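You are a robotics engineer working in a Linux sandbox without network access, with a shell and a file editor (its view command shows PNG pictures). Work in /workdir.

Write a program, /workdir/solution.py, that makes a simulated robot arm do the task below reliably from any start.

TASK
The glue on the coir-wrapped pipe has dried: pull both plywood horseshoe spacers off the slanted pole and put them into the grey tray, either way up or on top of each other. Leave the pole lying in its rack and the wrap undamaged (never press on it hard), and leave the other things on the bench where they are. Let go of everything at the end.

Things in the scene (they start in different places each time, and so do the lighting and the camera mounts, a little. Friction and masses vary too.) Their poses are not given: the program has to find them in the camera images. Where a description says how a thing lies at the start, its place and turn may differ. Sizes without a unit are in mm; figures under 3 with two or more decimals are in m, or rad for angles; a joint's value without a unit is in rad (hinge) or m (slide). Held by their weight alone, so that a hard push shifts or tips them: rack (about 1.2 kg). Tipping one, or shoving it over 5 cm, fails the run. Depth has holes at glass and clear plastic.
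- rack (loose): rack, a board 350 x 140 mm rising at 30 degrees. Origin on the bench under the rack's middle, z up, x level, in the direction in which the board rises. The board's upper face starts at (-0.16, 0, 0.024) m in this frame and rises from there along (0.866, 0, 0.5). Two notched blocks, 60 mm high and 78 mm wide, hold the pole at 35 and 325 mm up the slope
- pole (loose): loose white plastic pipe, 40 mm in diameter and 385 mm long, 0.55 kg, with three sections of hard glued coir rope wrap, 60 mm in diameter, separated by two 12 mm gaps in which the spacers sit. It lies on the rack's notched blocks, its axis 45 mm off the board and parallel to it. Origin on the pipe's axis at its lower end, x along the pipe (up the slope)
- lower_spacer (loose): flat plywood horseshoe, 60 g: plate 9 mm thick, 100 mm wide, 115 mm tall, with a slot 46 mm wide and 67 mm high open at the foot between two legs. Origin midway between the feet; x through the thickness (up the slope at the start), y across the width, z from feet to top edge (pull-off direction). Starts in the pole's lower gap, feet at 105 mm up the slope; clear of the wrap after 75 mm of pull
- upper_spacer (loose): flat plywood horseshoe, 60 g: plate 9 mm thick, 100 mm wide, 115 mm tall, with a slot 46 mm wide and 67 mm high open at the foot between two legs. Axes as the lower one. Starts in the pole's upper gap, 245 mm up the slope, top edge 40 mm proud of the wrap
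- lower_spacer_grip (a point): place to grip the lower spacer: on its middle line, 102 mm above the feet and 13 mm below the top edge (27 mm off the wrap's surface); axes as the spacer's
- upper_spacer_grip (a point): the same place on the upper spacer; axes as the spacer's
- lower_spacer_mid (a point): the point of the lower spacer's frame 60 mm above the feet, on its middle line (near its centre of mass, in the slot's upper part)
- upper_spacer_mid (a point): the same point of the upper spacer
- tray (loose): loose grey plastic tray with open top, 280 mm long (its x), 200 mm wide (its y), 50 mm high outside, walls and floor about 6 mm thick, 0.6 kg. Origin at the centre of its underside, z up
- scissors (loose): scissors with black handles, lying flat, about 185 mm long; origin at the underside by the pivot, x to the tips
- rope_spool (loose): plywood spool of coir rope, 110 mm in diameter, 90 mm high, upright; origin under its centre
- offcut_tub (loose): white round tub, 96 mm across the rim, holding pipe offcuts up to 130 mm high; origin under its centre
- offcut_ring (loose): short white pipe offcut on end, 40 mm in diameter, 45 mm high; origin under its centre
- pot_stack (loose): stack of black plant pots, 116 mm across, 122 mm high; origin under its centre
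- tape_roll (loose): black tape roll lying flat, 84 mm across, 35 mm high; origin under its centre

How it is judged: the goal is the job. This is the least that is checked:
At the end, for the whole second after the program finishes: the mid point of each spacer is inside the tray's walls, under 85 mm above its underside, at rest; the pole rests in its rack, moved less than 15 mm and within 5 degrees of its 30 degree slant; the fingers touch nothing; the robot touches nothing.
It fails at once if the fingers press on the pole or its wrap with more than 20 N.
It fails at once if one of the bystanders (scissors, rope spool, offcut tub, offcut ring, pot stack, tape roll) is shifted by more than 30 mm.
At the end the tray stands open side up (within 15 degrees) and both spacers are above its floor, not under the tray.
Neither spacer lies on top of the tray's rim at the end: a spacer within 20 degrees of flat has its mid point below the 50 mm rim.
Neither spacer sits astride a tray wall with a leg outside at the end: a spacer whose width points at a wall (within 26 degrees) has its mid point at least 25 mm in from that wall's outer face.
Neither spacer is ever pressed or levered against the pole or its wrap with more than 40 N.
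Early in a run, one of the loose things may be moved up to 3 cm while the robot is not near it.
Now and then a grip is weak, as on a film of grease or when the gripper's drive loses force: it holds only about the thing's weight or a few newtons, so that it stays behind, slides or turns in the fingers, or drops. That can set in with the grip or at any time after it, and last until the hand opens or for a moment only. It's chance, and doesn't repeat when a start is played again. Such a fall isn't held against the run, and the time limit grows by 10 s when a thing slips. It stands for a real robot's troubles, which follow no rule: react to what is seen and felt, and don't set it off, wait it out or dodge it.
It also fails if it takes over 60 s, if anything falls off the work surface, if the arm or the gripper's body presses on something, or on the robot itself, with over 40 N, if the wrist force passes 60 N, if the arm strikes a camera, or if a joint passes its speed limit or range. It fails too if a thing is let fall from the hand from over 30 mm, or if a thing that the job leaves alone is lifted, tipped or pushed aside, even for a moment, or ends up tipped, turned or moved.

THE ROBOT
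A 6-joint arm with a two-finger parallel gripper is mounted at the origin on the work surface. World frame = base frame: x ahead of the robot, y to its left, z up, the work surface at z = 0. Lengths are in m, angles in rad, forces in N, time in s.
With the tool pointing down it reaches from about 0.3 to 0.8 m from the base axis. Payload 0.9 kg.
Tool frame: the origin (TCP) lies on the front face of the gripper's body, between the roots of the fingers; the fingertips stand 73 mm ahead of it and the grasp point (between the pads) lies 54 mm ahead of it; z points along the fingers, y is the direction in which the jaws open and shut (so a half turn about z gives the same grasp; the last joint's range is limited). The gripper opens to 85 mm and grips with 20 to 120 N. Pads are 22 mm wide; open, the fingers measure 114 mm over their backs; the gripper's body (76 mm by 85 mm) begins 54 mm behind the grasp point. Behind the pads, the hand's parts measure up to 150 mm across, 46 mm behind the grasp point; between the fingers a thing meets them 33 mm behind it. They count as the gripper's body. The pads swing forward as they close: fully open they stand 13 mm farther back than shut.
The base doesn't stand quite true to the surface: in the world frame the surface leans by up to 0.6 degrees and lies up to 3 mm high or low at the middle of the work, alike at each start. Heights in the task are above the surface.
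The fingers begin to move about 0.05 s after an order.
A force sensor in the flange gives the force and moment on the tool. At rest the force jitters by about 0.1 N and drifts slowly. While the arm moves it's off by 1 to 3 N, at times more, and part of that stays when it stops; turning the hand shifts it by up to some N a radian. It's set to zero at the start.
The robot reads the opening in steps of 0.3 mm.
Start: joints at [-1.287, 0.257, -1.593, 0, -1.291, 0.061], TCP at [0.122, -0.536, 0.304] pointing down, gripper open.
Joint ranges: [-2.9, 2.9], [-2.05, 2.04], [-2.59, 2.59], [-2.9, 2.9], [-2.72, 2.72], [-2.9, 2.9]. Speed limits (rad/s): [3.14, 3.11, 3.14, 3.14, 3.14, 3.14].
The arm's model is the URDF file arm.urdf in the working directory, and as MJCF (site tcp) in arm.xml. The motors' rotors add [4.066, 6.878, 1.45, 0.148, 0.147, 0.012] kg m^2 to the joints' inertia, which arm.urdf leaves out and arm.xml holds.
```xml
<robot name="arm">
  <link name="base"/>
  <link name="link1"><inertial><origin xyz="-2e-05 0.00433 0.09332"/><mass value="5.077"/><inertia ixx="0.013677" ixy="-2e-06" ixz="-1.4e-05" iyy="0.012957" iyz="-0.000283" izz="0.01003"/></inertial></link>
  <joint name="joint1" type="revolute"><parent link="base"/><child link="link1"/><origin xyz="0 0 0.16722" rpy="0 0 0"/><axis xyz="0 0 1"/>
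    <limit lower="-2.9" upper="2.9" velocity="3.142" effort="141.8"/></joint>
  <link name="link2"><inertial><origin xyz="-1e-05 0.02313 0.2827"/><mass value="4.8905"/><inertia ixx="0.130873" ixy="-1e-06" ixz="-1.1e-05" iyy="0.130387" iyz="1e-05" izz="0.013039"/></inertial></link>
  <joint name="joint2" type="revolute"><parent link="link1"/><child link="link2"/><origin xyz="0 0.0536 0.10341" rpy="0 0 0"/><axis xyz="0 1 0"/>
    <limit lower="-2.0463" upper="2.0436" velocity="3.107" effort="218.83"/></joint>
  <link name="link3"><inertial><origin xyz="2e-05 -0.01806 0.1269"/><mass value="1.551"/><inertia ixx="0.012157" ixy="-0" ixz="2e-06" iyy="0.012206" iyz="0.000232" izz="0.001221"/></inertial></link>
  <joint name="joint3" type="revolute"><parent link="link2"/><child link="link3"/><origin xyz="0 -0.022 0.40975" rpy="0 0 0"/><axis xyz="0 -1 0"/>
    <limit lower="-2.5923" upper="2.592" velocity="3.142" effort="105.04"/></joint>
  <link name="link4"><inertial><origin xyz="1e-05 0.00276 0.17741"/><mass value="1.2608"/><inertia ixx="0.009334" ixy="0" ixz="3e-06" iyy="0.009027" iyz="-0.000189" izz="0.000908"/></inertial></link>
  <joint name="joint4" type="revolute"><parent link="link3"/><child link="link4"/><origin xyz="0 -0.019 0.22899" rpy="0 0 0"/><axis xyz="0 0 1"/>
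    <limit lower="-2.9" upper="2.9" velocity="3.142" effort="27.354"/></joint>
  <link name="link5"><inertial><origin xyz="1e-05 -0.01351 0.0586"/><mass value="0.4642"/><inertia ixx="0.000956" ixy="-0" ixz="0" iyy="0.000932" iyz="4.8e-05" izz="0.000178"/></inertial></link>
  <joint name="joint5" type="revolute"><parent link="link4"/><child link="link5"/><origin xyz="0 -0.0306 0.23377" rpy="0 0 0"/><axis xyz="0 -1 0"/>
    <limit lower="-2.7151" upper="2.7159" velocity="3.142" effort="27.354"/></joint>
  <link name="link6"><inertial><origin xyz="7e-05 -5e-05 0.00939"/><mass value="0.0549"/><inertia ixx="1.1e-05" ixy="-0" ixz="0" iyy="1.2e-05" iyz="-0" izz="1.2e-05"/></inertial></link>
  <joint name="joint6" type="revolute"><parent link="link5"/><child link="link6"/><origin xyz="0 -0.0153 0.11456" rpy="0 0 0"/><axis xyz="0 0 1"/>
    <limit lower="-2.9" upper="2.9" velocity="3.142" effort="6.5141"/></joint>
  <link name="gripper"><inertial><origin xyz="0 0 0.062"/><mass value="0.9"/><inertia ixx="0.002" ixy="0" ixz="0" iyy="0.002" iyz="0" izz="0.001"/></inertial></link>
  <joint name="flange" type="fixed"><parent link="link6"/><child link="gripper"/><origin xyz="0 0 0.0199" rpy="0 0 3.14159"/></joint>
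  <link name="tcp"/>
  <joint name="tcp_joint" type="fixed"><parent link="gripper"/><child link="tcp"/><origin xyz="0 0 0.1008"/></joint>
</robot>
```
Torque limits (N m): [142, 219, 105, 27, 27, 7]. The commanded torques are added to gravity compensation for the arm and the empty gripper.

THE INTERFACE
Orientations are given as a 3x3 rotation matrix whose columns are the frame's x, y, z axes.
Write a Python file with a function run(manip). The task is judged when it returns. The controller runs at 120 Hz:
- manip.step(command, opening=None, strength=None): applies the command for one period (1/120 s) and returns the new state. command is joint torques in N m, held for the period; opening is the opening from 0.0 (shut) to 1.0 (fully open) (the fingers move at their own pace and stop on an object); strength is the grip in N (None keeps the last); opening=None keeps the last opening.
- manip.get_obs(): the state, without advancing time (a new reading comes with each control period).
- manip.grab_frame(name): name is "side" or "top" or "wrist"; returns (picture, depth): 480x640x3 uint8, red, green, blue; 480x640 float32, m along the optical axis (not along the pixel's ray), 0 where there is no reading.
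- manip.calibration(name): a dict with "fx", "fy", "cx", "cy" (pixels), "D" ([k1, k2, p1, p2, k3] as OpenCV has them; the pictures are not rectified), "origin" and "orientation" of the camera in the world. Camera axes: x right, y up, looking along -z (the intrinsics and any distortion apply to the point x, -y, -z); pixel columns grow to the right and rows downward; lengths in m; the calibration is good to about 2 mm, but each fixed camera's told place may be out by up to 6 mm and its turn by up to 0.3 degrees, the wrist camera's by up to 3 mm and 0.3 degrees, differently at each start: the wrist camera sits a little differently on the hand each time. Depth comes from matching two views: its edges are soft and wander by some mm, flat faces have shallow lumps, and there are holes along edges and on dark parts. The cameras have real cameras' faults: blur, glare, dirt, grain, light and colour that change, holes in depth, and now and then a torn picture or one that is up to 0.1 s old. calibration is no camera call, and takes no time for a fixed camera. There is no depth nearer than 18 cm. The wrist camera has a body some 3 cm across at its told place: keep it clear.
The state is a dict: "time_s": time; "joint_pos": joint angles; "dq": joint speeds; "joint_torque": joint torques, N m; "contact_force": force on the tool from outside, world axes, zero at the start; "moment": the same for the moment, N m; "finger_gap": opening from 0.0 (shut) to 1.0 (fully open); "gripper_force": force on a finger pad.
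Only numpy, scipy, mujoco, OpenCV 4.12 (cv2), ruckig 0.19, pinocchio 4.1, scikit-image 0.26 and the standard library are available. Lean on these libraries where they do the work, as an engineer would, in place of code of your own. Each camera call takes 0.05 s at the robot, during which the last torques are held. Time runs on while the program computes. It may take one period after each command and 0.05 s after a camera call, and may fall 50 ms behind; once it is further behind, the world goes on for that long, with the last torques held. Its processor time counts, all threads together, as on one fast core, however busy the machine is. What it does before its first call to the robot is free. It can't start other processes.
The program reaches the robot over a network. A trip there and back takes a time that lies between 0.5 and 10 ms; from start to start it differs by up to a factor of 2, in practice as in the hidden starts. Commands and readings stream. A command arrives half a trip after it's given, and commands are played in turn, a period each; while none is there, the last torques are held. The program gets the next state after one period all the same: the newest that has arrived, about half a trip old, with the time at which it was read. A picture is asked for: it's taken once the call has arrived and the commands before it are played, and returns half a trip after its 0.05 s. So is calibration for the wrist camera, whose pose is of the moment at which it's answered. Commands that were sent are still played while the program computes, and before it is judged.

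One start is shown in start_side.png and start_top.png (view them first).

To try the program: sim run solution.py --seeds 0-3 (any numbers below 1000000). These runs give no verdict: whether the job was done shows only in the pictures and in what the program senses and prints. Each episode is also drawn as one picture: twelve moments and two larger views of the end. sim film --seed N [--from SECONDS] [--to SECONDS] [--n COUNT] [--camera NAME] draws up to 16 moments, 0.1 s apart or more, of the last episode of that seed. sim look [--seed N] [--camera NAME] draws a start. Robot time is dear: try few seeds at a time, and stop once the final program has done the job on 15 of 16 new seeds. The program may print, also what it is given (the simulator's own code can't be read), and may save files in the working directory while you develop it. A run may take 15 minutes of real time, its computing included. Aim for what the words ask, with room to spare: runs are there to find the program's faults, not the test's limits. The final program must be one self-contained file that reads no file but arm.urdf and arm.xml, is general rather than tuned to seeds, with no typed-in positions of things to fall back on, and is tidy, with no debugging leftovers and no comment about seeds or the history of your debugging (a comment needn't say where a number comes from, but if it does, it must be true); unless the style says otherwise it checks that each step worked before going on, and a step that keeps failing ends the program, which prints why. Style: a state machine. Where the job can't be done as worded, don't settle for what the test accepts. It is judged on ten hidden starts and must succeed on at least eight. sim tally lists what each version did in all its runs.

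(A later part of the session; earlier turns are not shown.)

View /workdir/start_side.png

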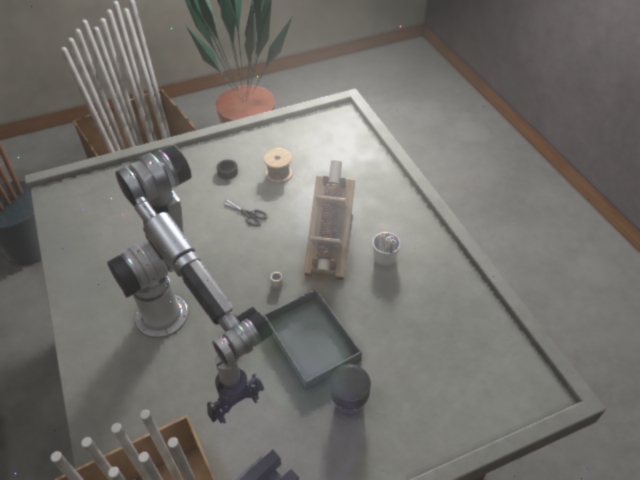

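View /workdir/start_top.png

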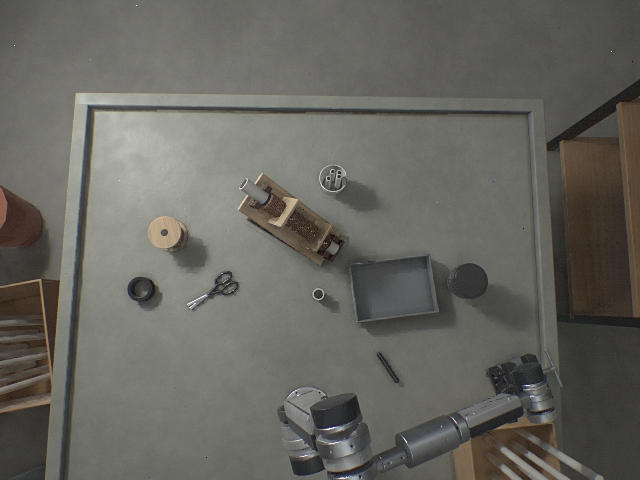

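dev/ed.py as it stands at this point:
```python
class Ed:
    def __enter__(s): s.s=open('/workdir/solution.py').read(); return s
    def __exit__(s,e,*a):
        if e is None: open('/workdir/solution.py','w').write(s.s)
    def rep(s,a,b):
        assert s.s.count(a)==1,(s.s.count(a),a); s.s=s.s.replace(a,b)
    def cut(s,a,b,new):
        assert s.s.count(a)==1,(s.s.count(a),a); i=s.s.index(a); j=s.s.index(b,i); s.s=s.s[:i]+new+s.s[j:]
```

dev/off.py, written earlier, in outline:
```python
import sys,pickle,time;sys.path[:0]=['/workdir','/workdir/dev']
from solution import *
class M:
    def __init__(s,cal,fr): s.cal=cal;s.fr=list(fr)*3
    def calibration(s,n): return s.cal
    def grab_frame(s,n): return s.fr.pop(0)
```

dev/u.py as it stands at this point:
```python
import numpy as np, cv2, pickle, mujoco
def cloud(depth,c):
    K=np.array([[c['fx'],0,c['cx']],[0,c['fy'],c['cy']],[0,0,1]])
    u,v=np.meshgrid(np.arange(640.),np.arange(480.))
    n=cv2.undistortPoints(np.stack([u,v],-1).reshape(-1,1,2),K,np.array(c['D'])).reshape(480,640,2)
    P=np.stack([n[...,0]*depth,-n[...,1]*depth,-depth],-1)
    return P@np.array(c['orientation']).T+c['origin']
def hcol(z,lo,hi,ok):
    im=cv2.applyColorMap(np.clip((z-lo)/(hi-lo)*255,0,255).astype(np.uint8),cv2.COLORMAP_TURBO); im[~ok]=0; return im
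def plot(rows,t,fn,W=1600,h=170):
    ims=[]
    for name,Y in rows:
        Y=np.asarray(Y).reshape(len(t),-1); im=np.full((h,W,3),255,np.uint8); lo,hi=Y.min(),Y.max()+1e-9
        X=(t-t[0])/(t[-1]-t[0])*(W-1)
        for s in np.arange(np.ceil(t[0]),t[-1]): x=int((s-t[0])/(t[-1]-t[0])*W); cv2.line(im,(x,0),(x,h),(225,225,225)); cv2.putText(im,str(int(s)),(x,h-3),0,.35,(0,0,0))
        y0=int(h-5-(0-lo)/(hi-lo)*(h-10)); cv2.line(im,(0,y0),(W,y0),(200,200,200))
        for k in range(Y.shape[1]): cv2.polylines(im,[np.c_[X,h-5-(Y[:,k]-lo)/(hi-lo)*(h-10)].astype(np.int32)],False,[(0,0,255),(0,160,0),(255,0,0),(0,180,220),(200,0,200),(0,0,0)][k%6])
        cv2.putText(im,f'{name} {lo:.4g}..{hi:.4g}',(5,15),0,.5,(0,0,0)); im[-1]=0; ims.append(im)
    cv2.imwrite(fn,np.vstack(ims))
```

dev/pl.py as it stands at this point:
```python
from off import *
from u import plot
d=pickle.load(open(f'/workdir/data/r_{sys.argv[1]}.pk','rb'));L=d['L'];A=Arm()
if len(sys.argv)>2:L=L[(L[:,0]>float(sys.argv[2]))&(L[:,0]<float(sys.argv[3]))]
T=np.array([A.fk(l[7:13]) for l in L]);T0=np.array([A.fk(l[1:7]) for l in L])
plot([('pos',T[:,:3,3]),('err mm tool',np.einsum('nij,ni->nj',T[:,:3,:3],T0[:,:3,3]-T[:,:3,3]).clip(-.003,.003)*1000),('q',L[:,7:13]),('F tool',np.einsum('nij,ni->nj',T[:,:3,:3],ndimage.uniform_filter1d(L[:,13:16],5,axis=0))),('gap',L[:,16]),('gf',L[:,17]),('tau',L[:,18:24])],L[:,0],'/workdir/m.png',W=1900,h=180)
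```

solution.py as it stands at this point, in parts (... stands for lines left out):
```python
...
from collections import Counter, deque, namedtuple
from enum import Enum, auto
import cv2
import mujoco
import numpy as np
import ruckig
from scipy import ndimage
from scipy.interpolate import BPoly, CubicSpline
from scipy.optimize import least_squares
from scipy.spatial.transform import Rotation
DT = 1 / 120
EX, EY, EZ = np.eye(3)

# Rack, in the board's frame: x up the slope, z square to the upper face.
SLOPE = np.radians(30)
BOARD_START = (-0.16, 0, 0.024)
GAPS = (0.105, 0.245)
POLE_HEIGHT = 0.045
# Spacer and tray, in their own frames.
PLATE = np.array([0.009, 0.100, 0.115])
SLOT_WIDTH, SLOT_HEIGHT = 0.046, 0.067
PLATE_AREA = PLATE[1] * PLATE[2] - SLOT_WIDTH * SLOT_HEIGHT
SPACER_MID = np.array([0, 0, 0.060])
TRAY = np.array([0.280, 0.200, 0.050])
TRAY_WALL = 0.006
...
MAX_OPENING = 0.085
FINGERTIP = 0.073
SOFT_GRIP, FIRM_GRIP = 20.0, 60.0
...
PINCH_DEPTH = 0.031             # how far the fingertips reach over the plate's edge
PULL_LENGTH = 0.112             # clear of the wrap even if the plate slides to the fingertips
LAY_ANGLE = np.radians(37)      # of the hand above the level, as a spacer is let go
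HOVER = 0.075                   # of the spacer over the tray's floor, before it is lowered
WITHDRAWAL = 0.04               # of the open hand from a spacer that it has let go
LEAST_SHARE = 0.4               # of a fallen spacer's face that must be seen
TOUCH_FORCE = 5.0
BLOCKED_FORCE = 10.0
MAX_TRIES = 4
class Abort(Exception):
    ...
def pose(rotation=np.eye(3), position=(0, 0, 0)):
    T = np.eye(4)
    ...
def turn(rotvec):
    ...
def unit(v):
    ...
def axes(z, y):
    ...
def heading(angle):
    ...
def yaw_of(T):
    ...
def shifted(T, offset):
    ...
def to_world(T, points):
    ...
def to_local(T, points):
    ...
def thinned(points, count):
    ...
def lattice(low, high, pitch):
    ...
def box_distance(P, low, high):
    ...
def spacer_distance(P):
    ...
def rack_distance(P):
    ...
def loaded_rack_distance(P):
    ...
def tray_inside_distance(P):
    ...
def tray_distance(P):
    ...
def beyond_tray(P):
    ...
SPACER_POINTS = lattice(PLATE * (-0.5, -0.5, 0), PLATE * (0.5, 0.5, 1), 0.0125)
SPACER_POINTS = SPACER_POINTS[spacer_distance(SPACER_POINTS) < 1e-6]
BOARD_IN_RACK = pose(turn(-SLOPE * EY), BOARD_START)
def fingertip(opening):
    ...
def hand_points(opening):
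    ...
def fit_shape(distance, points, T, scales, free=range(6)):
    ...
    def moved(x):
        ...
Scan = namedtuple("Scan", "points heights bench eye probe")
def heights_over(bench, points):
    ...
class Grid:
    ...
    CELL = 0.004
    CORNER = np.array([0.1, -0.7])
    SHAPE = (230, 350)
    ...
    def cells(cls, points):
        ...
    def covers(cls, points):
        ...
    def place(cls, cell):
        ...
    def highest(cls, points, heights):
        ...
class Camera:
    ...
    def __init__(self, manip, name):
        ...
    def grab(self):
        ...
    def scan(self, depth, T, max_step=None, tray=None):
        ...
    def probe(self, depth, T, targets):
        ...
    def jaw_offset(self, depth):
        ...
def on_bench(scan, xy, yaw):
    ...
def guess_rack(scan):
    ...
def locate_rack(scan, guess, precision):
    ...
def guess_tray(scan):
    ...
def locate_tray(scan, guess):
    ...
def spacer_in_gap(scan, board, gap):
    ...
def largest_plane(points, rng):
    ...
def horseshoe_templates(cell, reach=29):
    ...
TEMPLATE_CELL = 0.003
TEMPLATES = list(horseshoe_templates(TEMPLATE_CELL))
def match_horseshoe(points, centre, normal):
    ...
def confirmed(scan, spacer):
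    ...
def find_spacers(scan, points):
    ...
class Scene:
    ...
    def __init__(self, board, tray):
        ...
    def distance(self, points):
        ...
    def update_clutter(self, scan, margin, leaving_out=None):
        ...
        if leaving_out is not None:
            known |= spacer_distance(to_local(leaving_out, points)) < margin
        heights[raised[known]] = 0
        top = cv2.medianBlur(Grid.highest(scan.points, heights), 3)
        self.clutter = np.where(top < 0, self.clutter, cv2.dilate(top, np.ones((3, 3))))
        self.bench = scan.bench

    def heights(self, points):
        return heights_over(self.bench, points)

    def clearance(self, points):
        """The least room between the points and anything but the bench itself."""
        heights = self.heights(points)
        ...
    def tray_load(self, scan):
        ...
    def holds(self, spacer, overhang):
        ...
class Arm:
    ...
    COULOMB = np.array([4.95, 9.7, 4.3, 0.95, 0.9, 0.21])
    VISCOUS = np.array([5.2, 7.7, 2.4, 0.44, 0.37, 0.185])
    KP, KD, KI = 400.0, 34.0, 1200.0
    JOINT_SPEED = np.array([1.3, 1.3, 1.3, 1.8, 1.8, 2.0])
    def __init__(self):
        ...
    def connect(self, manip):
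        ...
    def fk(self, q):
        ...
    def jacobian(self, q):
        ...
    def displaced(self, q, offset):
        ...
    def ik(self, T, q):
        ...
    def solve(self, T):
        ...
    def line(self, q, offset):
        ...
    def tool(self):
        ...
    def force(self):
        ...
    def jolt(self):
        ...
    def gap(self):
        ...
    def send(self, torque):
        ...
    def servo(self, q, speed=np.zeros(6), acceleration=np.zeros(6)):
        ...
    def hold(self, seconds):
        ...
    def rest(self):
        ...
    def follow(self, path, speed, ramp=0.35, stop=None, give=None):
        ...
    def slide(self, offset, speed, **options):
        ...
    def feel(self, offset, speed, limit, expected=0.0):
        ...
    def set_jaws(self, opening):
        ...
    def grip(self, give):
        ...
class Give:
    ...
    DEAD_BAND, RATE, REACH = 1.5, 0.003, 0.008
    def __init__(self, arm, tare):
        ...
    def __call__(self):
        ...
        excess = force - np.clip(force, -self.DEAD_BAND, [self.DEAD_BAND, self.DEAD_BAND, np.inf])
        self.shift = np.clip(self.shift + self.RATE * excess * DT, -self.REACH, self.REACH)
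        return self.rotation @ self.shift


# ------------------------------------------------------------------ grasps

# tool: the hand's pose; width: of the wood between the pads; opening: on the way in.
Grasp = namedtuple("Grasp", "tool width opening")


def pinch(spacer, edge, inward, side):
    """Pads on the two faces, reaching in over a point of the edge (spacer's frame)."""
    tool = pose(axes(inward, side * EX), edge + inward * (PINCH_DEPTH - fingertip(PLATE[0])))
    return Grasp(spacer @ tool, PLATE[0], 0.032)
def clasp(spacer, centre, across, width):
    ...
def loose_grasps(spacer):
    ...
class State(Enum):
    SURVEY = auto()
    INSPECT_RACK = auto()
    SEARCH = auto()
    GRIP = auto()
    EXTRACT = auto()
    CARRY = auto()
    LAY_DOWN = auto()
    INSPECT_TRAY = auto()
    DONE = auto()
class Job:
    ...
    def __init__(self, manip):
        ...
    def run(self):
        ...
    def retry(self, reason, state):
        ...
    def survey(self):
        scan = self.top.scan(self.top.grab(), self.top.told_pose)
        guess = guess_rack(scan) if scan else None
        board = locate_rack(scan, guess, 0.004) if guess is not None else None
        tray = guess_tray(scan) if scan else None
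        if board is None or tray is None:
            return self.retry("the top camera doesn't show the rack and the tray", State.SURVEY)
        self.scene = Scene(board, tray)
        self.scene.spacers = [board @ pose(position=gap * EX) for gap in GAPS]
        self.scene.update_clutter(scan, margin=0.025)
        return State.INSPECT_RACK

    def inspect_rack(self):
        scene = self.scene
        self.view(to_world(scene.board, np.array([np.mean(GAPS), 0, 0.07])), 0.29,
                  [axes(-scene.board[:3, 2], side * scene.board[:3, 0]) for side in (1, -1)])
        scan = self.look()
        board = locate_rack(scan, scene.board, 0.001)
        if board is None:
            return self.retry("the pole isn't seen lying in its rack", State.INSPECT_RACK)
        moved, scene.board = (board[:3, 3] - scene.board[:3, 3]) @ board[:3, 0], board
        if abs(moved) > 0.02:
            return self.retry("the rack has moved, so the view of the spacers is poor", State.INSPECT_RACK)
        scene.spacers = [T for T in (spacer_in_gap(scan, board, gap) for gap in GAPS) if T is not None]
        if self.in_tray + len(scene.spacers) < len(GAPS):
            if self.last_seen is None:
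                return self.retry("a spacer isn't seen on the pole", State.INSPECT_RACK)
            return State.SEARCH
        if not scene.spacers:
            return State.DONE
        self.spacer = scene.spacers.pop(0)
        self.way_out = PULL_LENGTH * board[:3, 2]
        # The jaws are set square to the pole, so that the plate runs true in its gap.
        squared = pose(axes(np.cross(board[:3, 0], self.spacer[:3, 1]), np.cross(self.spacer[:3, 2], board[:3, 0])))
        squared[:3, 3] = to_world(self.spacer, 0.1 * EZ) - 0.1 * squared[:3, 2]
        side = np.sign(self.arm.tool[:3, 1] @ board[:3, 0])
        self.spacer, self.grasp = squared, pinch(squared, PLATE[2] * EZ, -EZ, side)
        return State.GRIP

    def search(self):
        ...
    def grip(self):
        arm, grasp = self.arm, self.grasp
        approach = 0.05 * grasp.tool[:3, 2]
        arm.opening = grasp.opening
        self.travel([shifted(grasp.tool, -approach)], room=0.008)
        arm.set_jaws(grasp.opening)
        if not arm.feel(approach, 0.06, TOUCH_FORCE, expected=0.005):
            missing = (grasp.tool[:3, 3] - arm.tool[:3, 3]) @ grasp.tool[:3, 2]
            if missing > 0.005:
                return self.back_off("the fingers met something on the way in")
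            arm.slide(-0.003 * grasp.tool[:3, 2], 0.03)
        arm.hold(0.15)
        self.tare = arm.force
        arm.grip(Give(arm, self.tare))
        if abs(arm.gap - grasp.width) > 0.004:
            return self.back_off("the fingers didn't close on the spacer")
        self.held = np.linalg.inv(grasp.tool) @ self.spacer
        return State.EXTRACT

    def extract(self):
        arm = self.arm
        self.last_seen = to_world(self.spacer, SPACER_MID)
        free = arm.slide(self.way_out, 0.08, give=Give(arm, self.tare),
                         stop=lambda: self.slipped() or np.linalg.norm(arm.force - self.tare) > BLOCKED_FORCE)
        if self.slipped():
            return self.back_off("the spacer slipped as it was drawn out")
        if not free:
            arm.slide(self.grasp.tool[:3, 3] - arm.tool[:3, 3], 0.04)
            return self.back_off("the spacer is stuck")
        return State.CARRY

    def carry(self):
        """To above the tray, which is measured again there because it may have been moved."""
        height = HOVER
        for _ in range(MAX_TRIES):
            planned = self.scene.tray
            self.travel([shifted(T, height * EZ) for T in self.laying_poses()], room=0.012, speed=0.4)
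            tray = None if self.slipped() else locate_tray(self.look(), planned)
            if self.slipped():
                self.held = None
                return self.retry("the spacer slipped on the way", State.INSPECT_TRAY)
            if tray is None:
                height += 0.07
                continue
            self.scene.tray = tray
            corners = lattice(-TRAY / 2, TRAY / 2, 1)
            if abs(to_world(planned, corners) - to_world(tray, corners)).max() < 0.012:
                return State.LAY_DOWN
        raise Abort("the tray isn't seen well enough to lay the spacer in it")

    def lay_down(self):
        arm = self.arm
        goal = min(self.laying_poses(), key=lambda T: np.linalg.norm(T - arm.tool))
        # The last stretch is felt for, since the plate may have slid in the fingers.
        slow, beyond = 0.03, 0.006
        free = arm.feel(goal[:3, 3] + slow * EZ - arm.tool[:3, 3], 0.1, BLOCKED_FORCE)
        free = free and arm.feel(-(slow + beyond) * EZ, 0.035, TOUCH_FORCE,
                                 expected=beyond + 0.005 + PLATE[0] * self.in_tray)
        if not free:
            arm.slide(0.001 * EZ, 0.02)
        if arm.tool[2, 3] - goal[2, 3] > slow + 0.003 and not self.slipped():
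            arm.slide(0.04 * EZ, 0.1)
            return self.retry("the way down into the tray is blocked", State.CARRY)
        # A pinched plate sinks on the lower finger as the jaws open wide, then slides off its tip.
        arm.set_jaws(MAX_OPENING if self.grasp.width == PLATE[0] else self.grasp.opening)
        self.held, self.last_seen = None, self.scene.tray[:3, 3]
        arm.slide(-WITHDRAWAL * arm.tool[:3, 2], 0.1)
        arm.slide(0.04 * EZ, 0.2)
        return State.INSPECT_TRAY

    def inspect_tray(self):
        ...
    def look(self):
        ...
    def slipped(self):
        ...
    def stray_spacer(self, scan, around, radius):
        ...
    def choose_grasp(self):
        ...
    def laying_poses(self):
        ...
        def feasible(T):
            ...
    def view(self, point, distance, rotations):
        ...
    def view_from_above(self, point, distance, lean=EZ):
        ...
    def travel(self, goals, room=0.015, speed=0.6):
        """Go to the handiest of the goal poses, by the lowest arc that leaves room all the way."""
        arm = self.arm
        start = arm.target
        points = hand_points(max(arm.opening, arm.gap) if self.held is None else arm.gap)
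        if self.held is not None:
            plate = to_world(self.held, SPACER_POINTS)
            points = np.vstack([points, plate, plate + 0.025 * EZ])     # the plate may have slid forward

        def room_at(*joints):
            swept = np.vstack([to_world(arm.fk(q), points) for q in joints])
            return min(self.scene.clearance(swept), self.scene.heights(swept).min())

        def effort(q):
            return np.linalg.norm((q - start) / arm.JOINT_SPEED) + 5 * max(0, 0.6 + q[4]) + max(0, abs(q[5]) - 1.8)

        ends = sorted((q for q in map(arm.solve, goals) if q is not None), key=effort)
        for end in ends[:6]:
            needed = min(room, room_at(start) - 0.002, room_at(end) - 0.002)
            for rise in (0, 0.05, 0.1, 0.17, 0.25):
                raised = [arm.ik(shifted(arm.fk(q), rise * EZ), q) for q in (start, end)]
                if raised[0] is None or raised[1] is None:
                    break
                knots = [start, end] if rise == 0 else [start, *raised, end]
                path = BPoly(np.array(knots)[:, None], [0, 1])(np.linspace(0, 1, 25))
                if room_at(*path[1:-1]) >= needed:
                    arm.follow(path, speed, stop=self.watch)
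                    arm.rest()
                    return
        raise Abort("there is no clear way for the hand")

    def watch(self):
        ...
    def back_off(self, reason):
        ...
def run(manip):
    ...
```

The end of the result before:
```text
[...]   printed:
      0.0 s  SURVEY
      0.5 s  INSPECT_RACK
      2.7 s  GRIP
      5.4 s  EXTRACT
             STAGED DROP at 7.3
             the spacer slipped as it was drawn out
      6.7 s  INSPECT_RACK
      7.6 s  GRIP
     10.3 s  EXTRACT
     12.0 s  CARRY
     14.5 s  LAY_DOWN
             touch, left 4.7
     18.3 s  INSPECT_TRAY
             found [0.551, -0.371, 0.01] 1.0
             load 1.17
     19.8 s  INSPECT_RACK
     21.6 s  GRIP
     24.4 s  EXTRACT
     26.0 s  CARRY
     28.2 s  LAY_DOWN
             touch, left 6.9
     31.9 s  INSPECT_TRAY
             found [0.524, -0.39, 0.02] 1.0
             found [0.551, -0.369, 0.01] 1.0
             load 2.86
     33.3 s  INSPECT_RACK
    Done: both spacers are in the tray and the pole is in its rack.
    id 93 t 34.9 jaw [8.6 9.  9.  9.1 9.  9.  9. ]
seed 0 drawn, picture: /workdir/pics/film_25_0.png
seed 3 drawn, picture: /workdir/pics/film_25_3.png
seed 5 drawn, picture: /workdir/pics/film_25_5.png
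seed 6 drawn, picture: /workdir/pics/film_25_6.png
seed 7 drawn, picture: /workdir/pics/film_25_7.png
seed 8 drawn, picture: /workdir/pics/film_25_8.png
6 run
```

```bash
cd /workdir; python dev/pl.py 93 4.5 7.5; cp m.png m2.png; python dev/pl.py 647 13.5 24; cp m.png m3.png; python - <<'E'
import cv2,numpy as np
cv2.imwrite('m2.png',cv2.resize(np.hstack([cv2.imread('m2.png')[:1080],cv2.imread('m3.png')[:1080]]),(2000,1080),interpolation=cv2.INTER_AREA))
E
cat > dev/ends.py <<'E'
import cv2,numpy as np,sys,glob
ims=[]
for s in sys.argv[1:]:
    f=max(glob.glob(f'/workdir/pics/film_*_{s}.png'),key=lambda f:int(f.split('_')[-2]));im=cv2.imread(f)
    a=np.hstack([cv2.resize(im[30:225,60:280],(338,300),interpolation=cv2.INTER_CUBIC)[:, :0],cv2.resize(im[790:1040,700:1110],(492,300),interpolation=cv2.INTER_CUBIC)]);cv2.putText(a,s,(5,20),0,.7,(0,255,255),2);ims.append(a)
while len(ims)%4: ims.append(ims[0]*0)
cv2.imwrite('/workdir/m.png',np.vstack([np.hstack(ims[i:i+4]) for i in range(0,len(ims),4)]))
E
python dev/ends.py 0 3 5 6 7 8
```

View /workdir/m2.png

View /workdir/m.png

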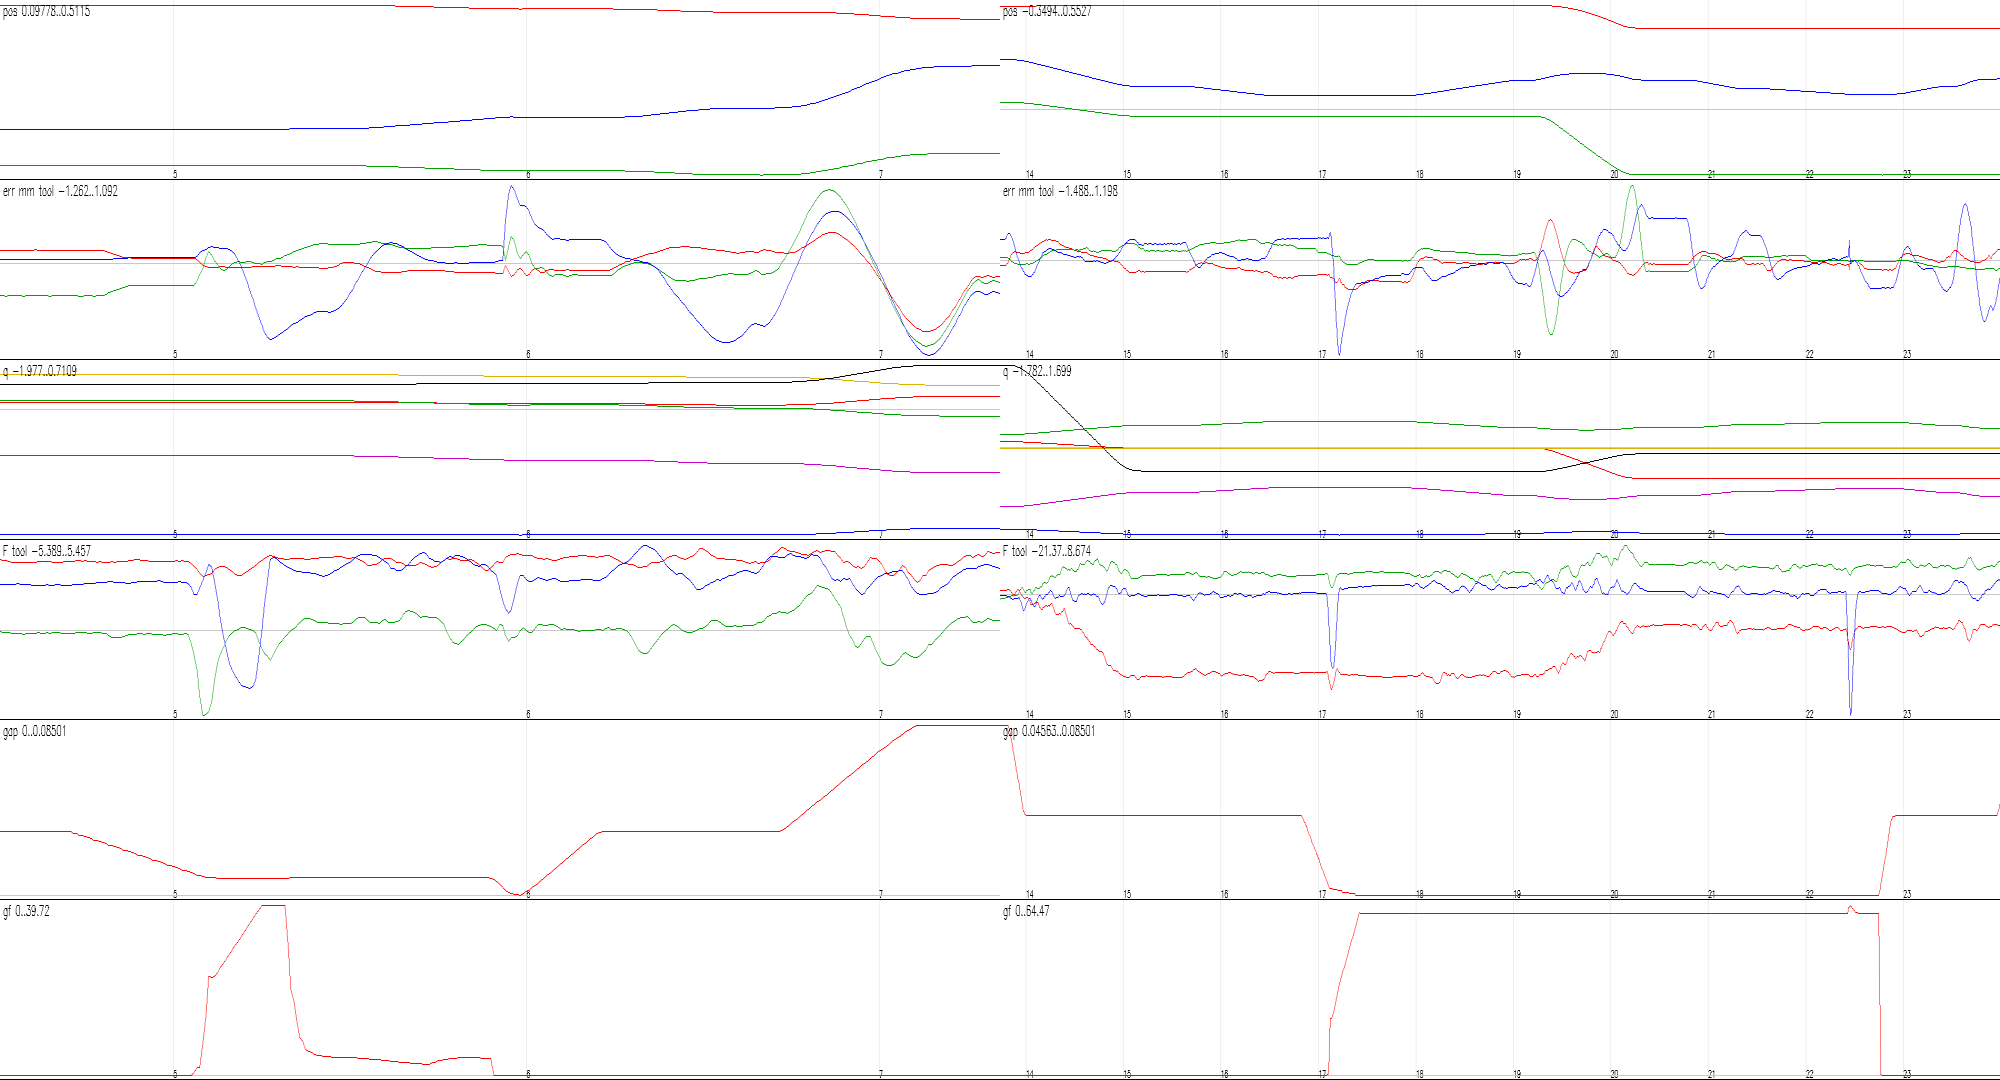

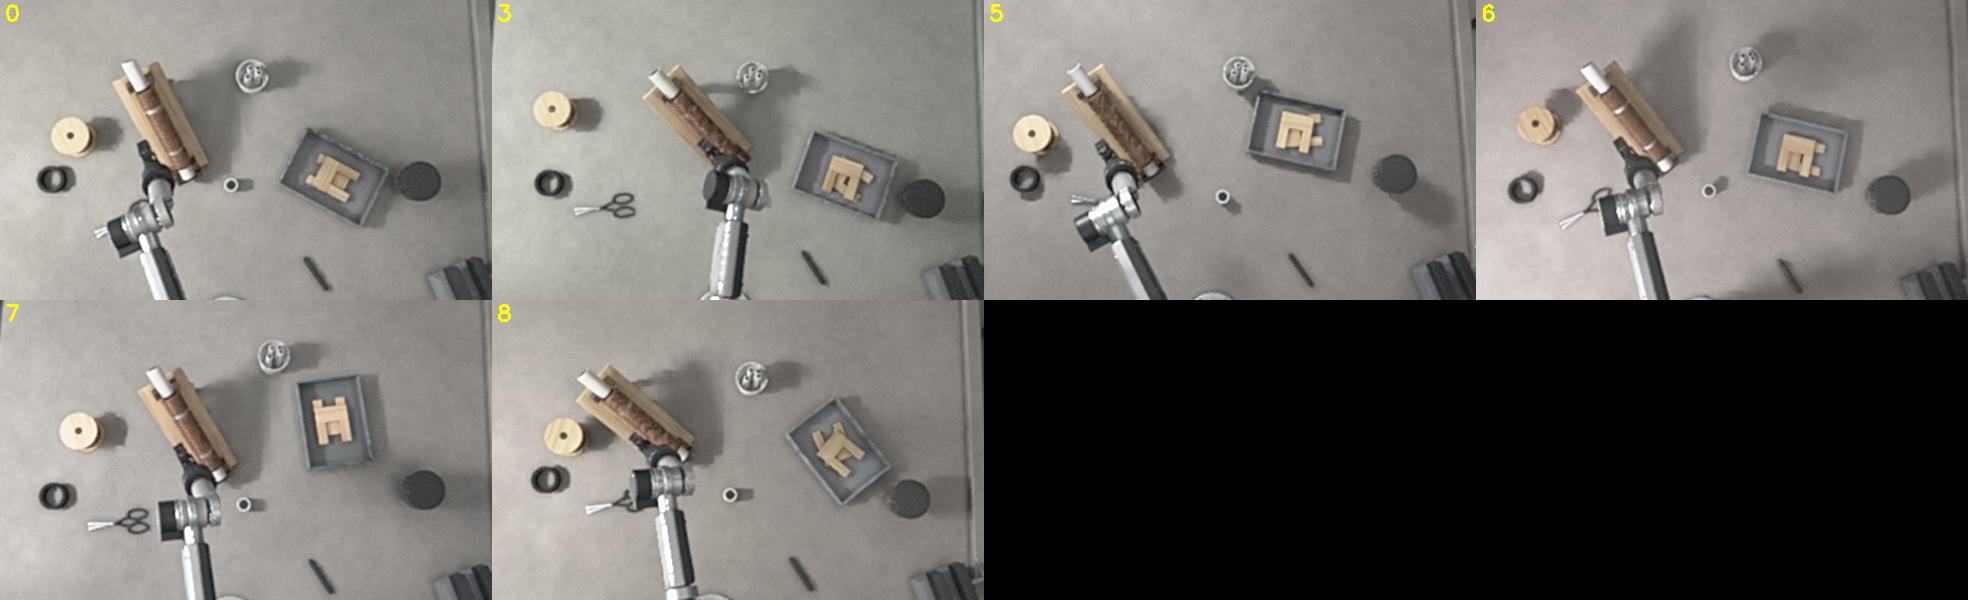

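```bash
cd /workdir; python - <<'E'
import sys;sys.path.insert(0,'dev')
from ed import Ed
with Ed() as e:
    e.rep("POLE_HEIGHT = 0.045\n","GAP_PLAY = 0.003\nPOLE_HEIGHT = 0.045\n")
    e.cut("        # The jaws are set square","        side = np.sign(self.arm.tool",'''        # The plate leans on the wrap below it. The jaws stand it square in mid-gap, so that it runs free.
        along = board[:3, 0]
        squared = pose(axes(np.cross(along, self.spacer[:3, 1]), np.cross(self.spacer[:3, 2], along)))
        squared[:3, 3] = to_world(self.spacer, 0.1 * EZ) - 0.1 * squared[:3, 2] + 0.4 * GAP_PLAY * along
''')
    e.rep("np.sign(self.arm.tool[:3, 1] @ board[:3, 0])","np.sign(self.arm.tool[:3, 1] @ along)")
    e.rep('''# tool: the hand's pose; width: of the wood between the pads; opening: on the way in.
Grasp = namedtuple("Grasp", "tool width opening")''','''# tool: the hand's pose; width: of the wood between the pads; opening and speed: on the way in.
Grasp = namedtuple("Grasp", "tool width opening speed", defaults=[0.03])''')
    e.rep("pinch(squared, PLATE[2] * EZ, -EZ, side)","pinch(squared, PLATE[2] * EZ, -EZ, side)._replace(speed=0.06)")
    e.rep("arm.feel(approach, 0.06,","arm.feel(approach, grasp.speed,")
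    e.cut("    def extract(self):","    def carry",'''    def extract(self):
        arm = self.arm

        def trouble():
            return self.slipped() or np.linalg.norm(arm.force - self.tare) > BLOCKED_FORCE

        def weak():
            return arm.state["gripper_force"] < SOFT_GRIP

        if arm.slide(self.way_out, 0.08, give=Give(arm, self.tare), stop=lambda: trouble() or weak()):
            return State.CARRY
        reason = "the grip is weak" if weak() else "the spacer is stuck"
        arm.hold(0.05)
        if not self.slipped():
            # Put it back where it came from, to take it afresh.
            tare = arm.force
            arm.slide(self.grasp.tool[:3, 3] - arm.tool[:3, 3], 0.06,
                      stop=lambda: self.slipped() or (arm.force - tare) @ unit(self.way_out) > BLOCKED_FORCE)
        return self.back_off("the spacer slipped as it was drawn out" if self.slipped() else reason)

''')
    e.rep('''        if not free:
            arm.slide(0.001 * EZ, 0.02)
        if arm.tool[2, 3] - goal[2, 3] > slow + 0.003 and not self.slipped():
''','''        if self.slipped():
            self.held = None
            arm.slide(HOVER * EZ, 0.15)
            return self.retry("the spacer slipped on the way", State.INSPECT_TRAY)
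        if not free:
            arm.slide(0.001 * EZ, 0.02)
        if arm.tool[2, 3] - goal[2, 3] > slow + 0.003:
''')
    e.rep("        free = free and arm.feel(-(slow + beyond) * EZ, 0.035, TOUCH_FORCE,\n                                 expected=beyond + 0.005 + PLATE[0] * self.in_tray)\n",
          "        if free and not self.slipped():\n            free = arm.feel(-(slow + beyond) * EZ, 0.035, TOUCH_FORCE, expected=beyond + 0.005 + PLATE[0] * self.in_tray)\n")
    e.rep('''        for end in ends[:6]:
''','''        for end in (q for q in ends if room_at(q) > 0):
''')
    e.rep("        self.scene.update_clutter(scan, margin=0.025)\n","        self.scene.update_clutter(scan, margin=0.025)\n        self.scene.widen_clutter(0.028)\n")
    e.rep("    def heights(self, points):",'''    def widen_clutter(self, reach):
        """Allow for things being moved by up to reach, though not into the tray."""
        size = 2 * round(reach / Grid.CELL) + 1
        self.clutter = cv2.dilate(self.clutter, cv2.getStructuringElement(cv2.MORPH_ELLIPSE, (size, size)))
        places = np.pad(Grid.place(np.moveaxis(np.indices(Grid.SHAPE), 0, -1)), ((0, 0), (0, 0), (0, 1)))
        self.clutter[beyond_tray(to_local(self.tray, places)) < 0] = 0

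    def heights(self, points):''')
E
cat > dev/lp.py <<'E'
from off import *
from u import hcol
import glob
ims=[]
for f in sorted(glob.glob('/workdir/data/r_*.pk')):
    S=pickle.load(open(f,'rb'))['S'];x=Camera(M(S[0]['lens'],[]),'t').scan(S[0]['d'],S[0]['T'])
    J=Job.__new__(Job);J.arm=Arm();b=locate_rack(x,guess_rack(x),.004);sc=J.scene=Scene(b,guess_tray(x));sc.update_clutter(x,.025);o=[]
    J.spacer=b@pose(position=GAPS[0]*EX);J.grasp=pinch(J.spacer,PLATE[2]*EZ,-EZ,-1);J.held=np.linalg.inv(J.grasp.tool)@J.spacer
    for w in (0,1):
        if w: sc.widen_clutter(.028);sc.tray=S[-1]['sc']['tray']
        for J.in_tray in (0,1): o.append(len(J.laying_poses()))
    print(f,o);ims.append(cv2.resize(hcol(sc.clutter,-.01,.2,sc.clutter>-1),None,fx=1.8,fy=1.8,interpolation=0))
n=len(ims)//3*3;cv2.imwrite('/workdir/m.png',np.vstack([np.hstack(ims[i:i+3]) for i in range(0,n,3)]))
E
python dev/lp.py
```

View /workdir/m.png

```text
/workdir/data/r_344.pk [11, 5, 5, 5]
/workdir/data/r_4.pk [2, 2, 2, 2]
/workdir/data/r_41.pk [10, 6, 6, 6]
/workdir/data/r_576.pk [3, 3, 3, 3]
/workdir/data/r_609.pk [11, 11, 11, 11]
/workdir/data/r_647.pk [10, 10, 6, 6]
/workdir/data/r_892.pk [11, 11, 11, 11]
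/workdir/data/r_898.pk [6, 6, 6, 6]
/workdir/data/r_93.pk [11, 7, 8, 6]
```

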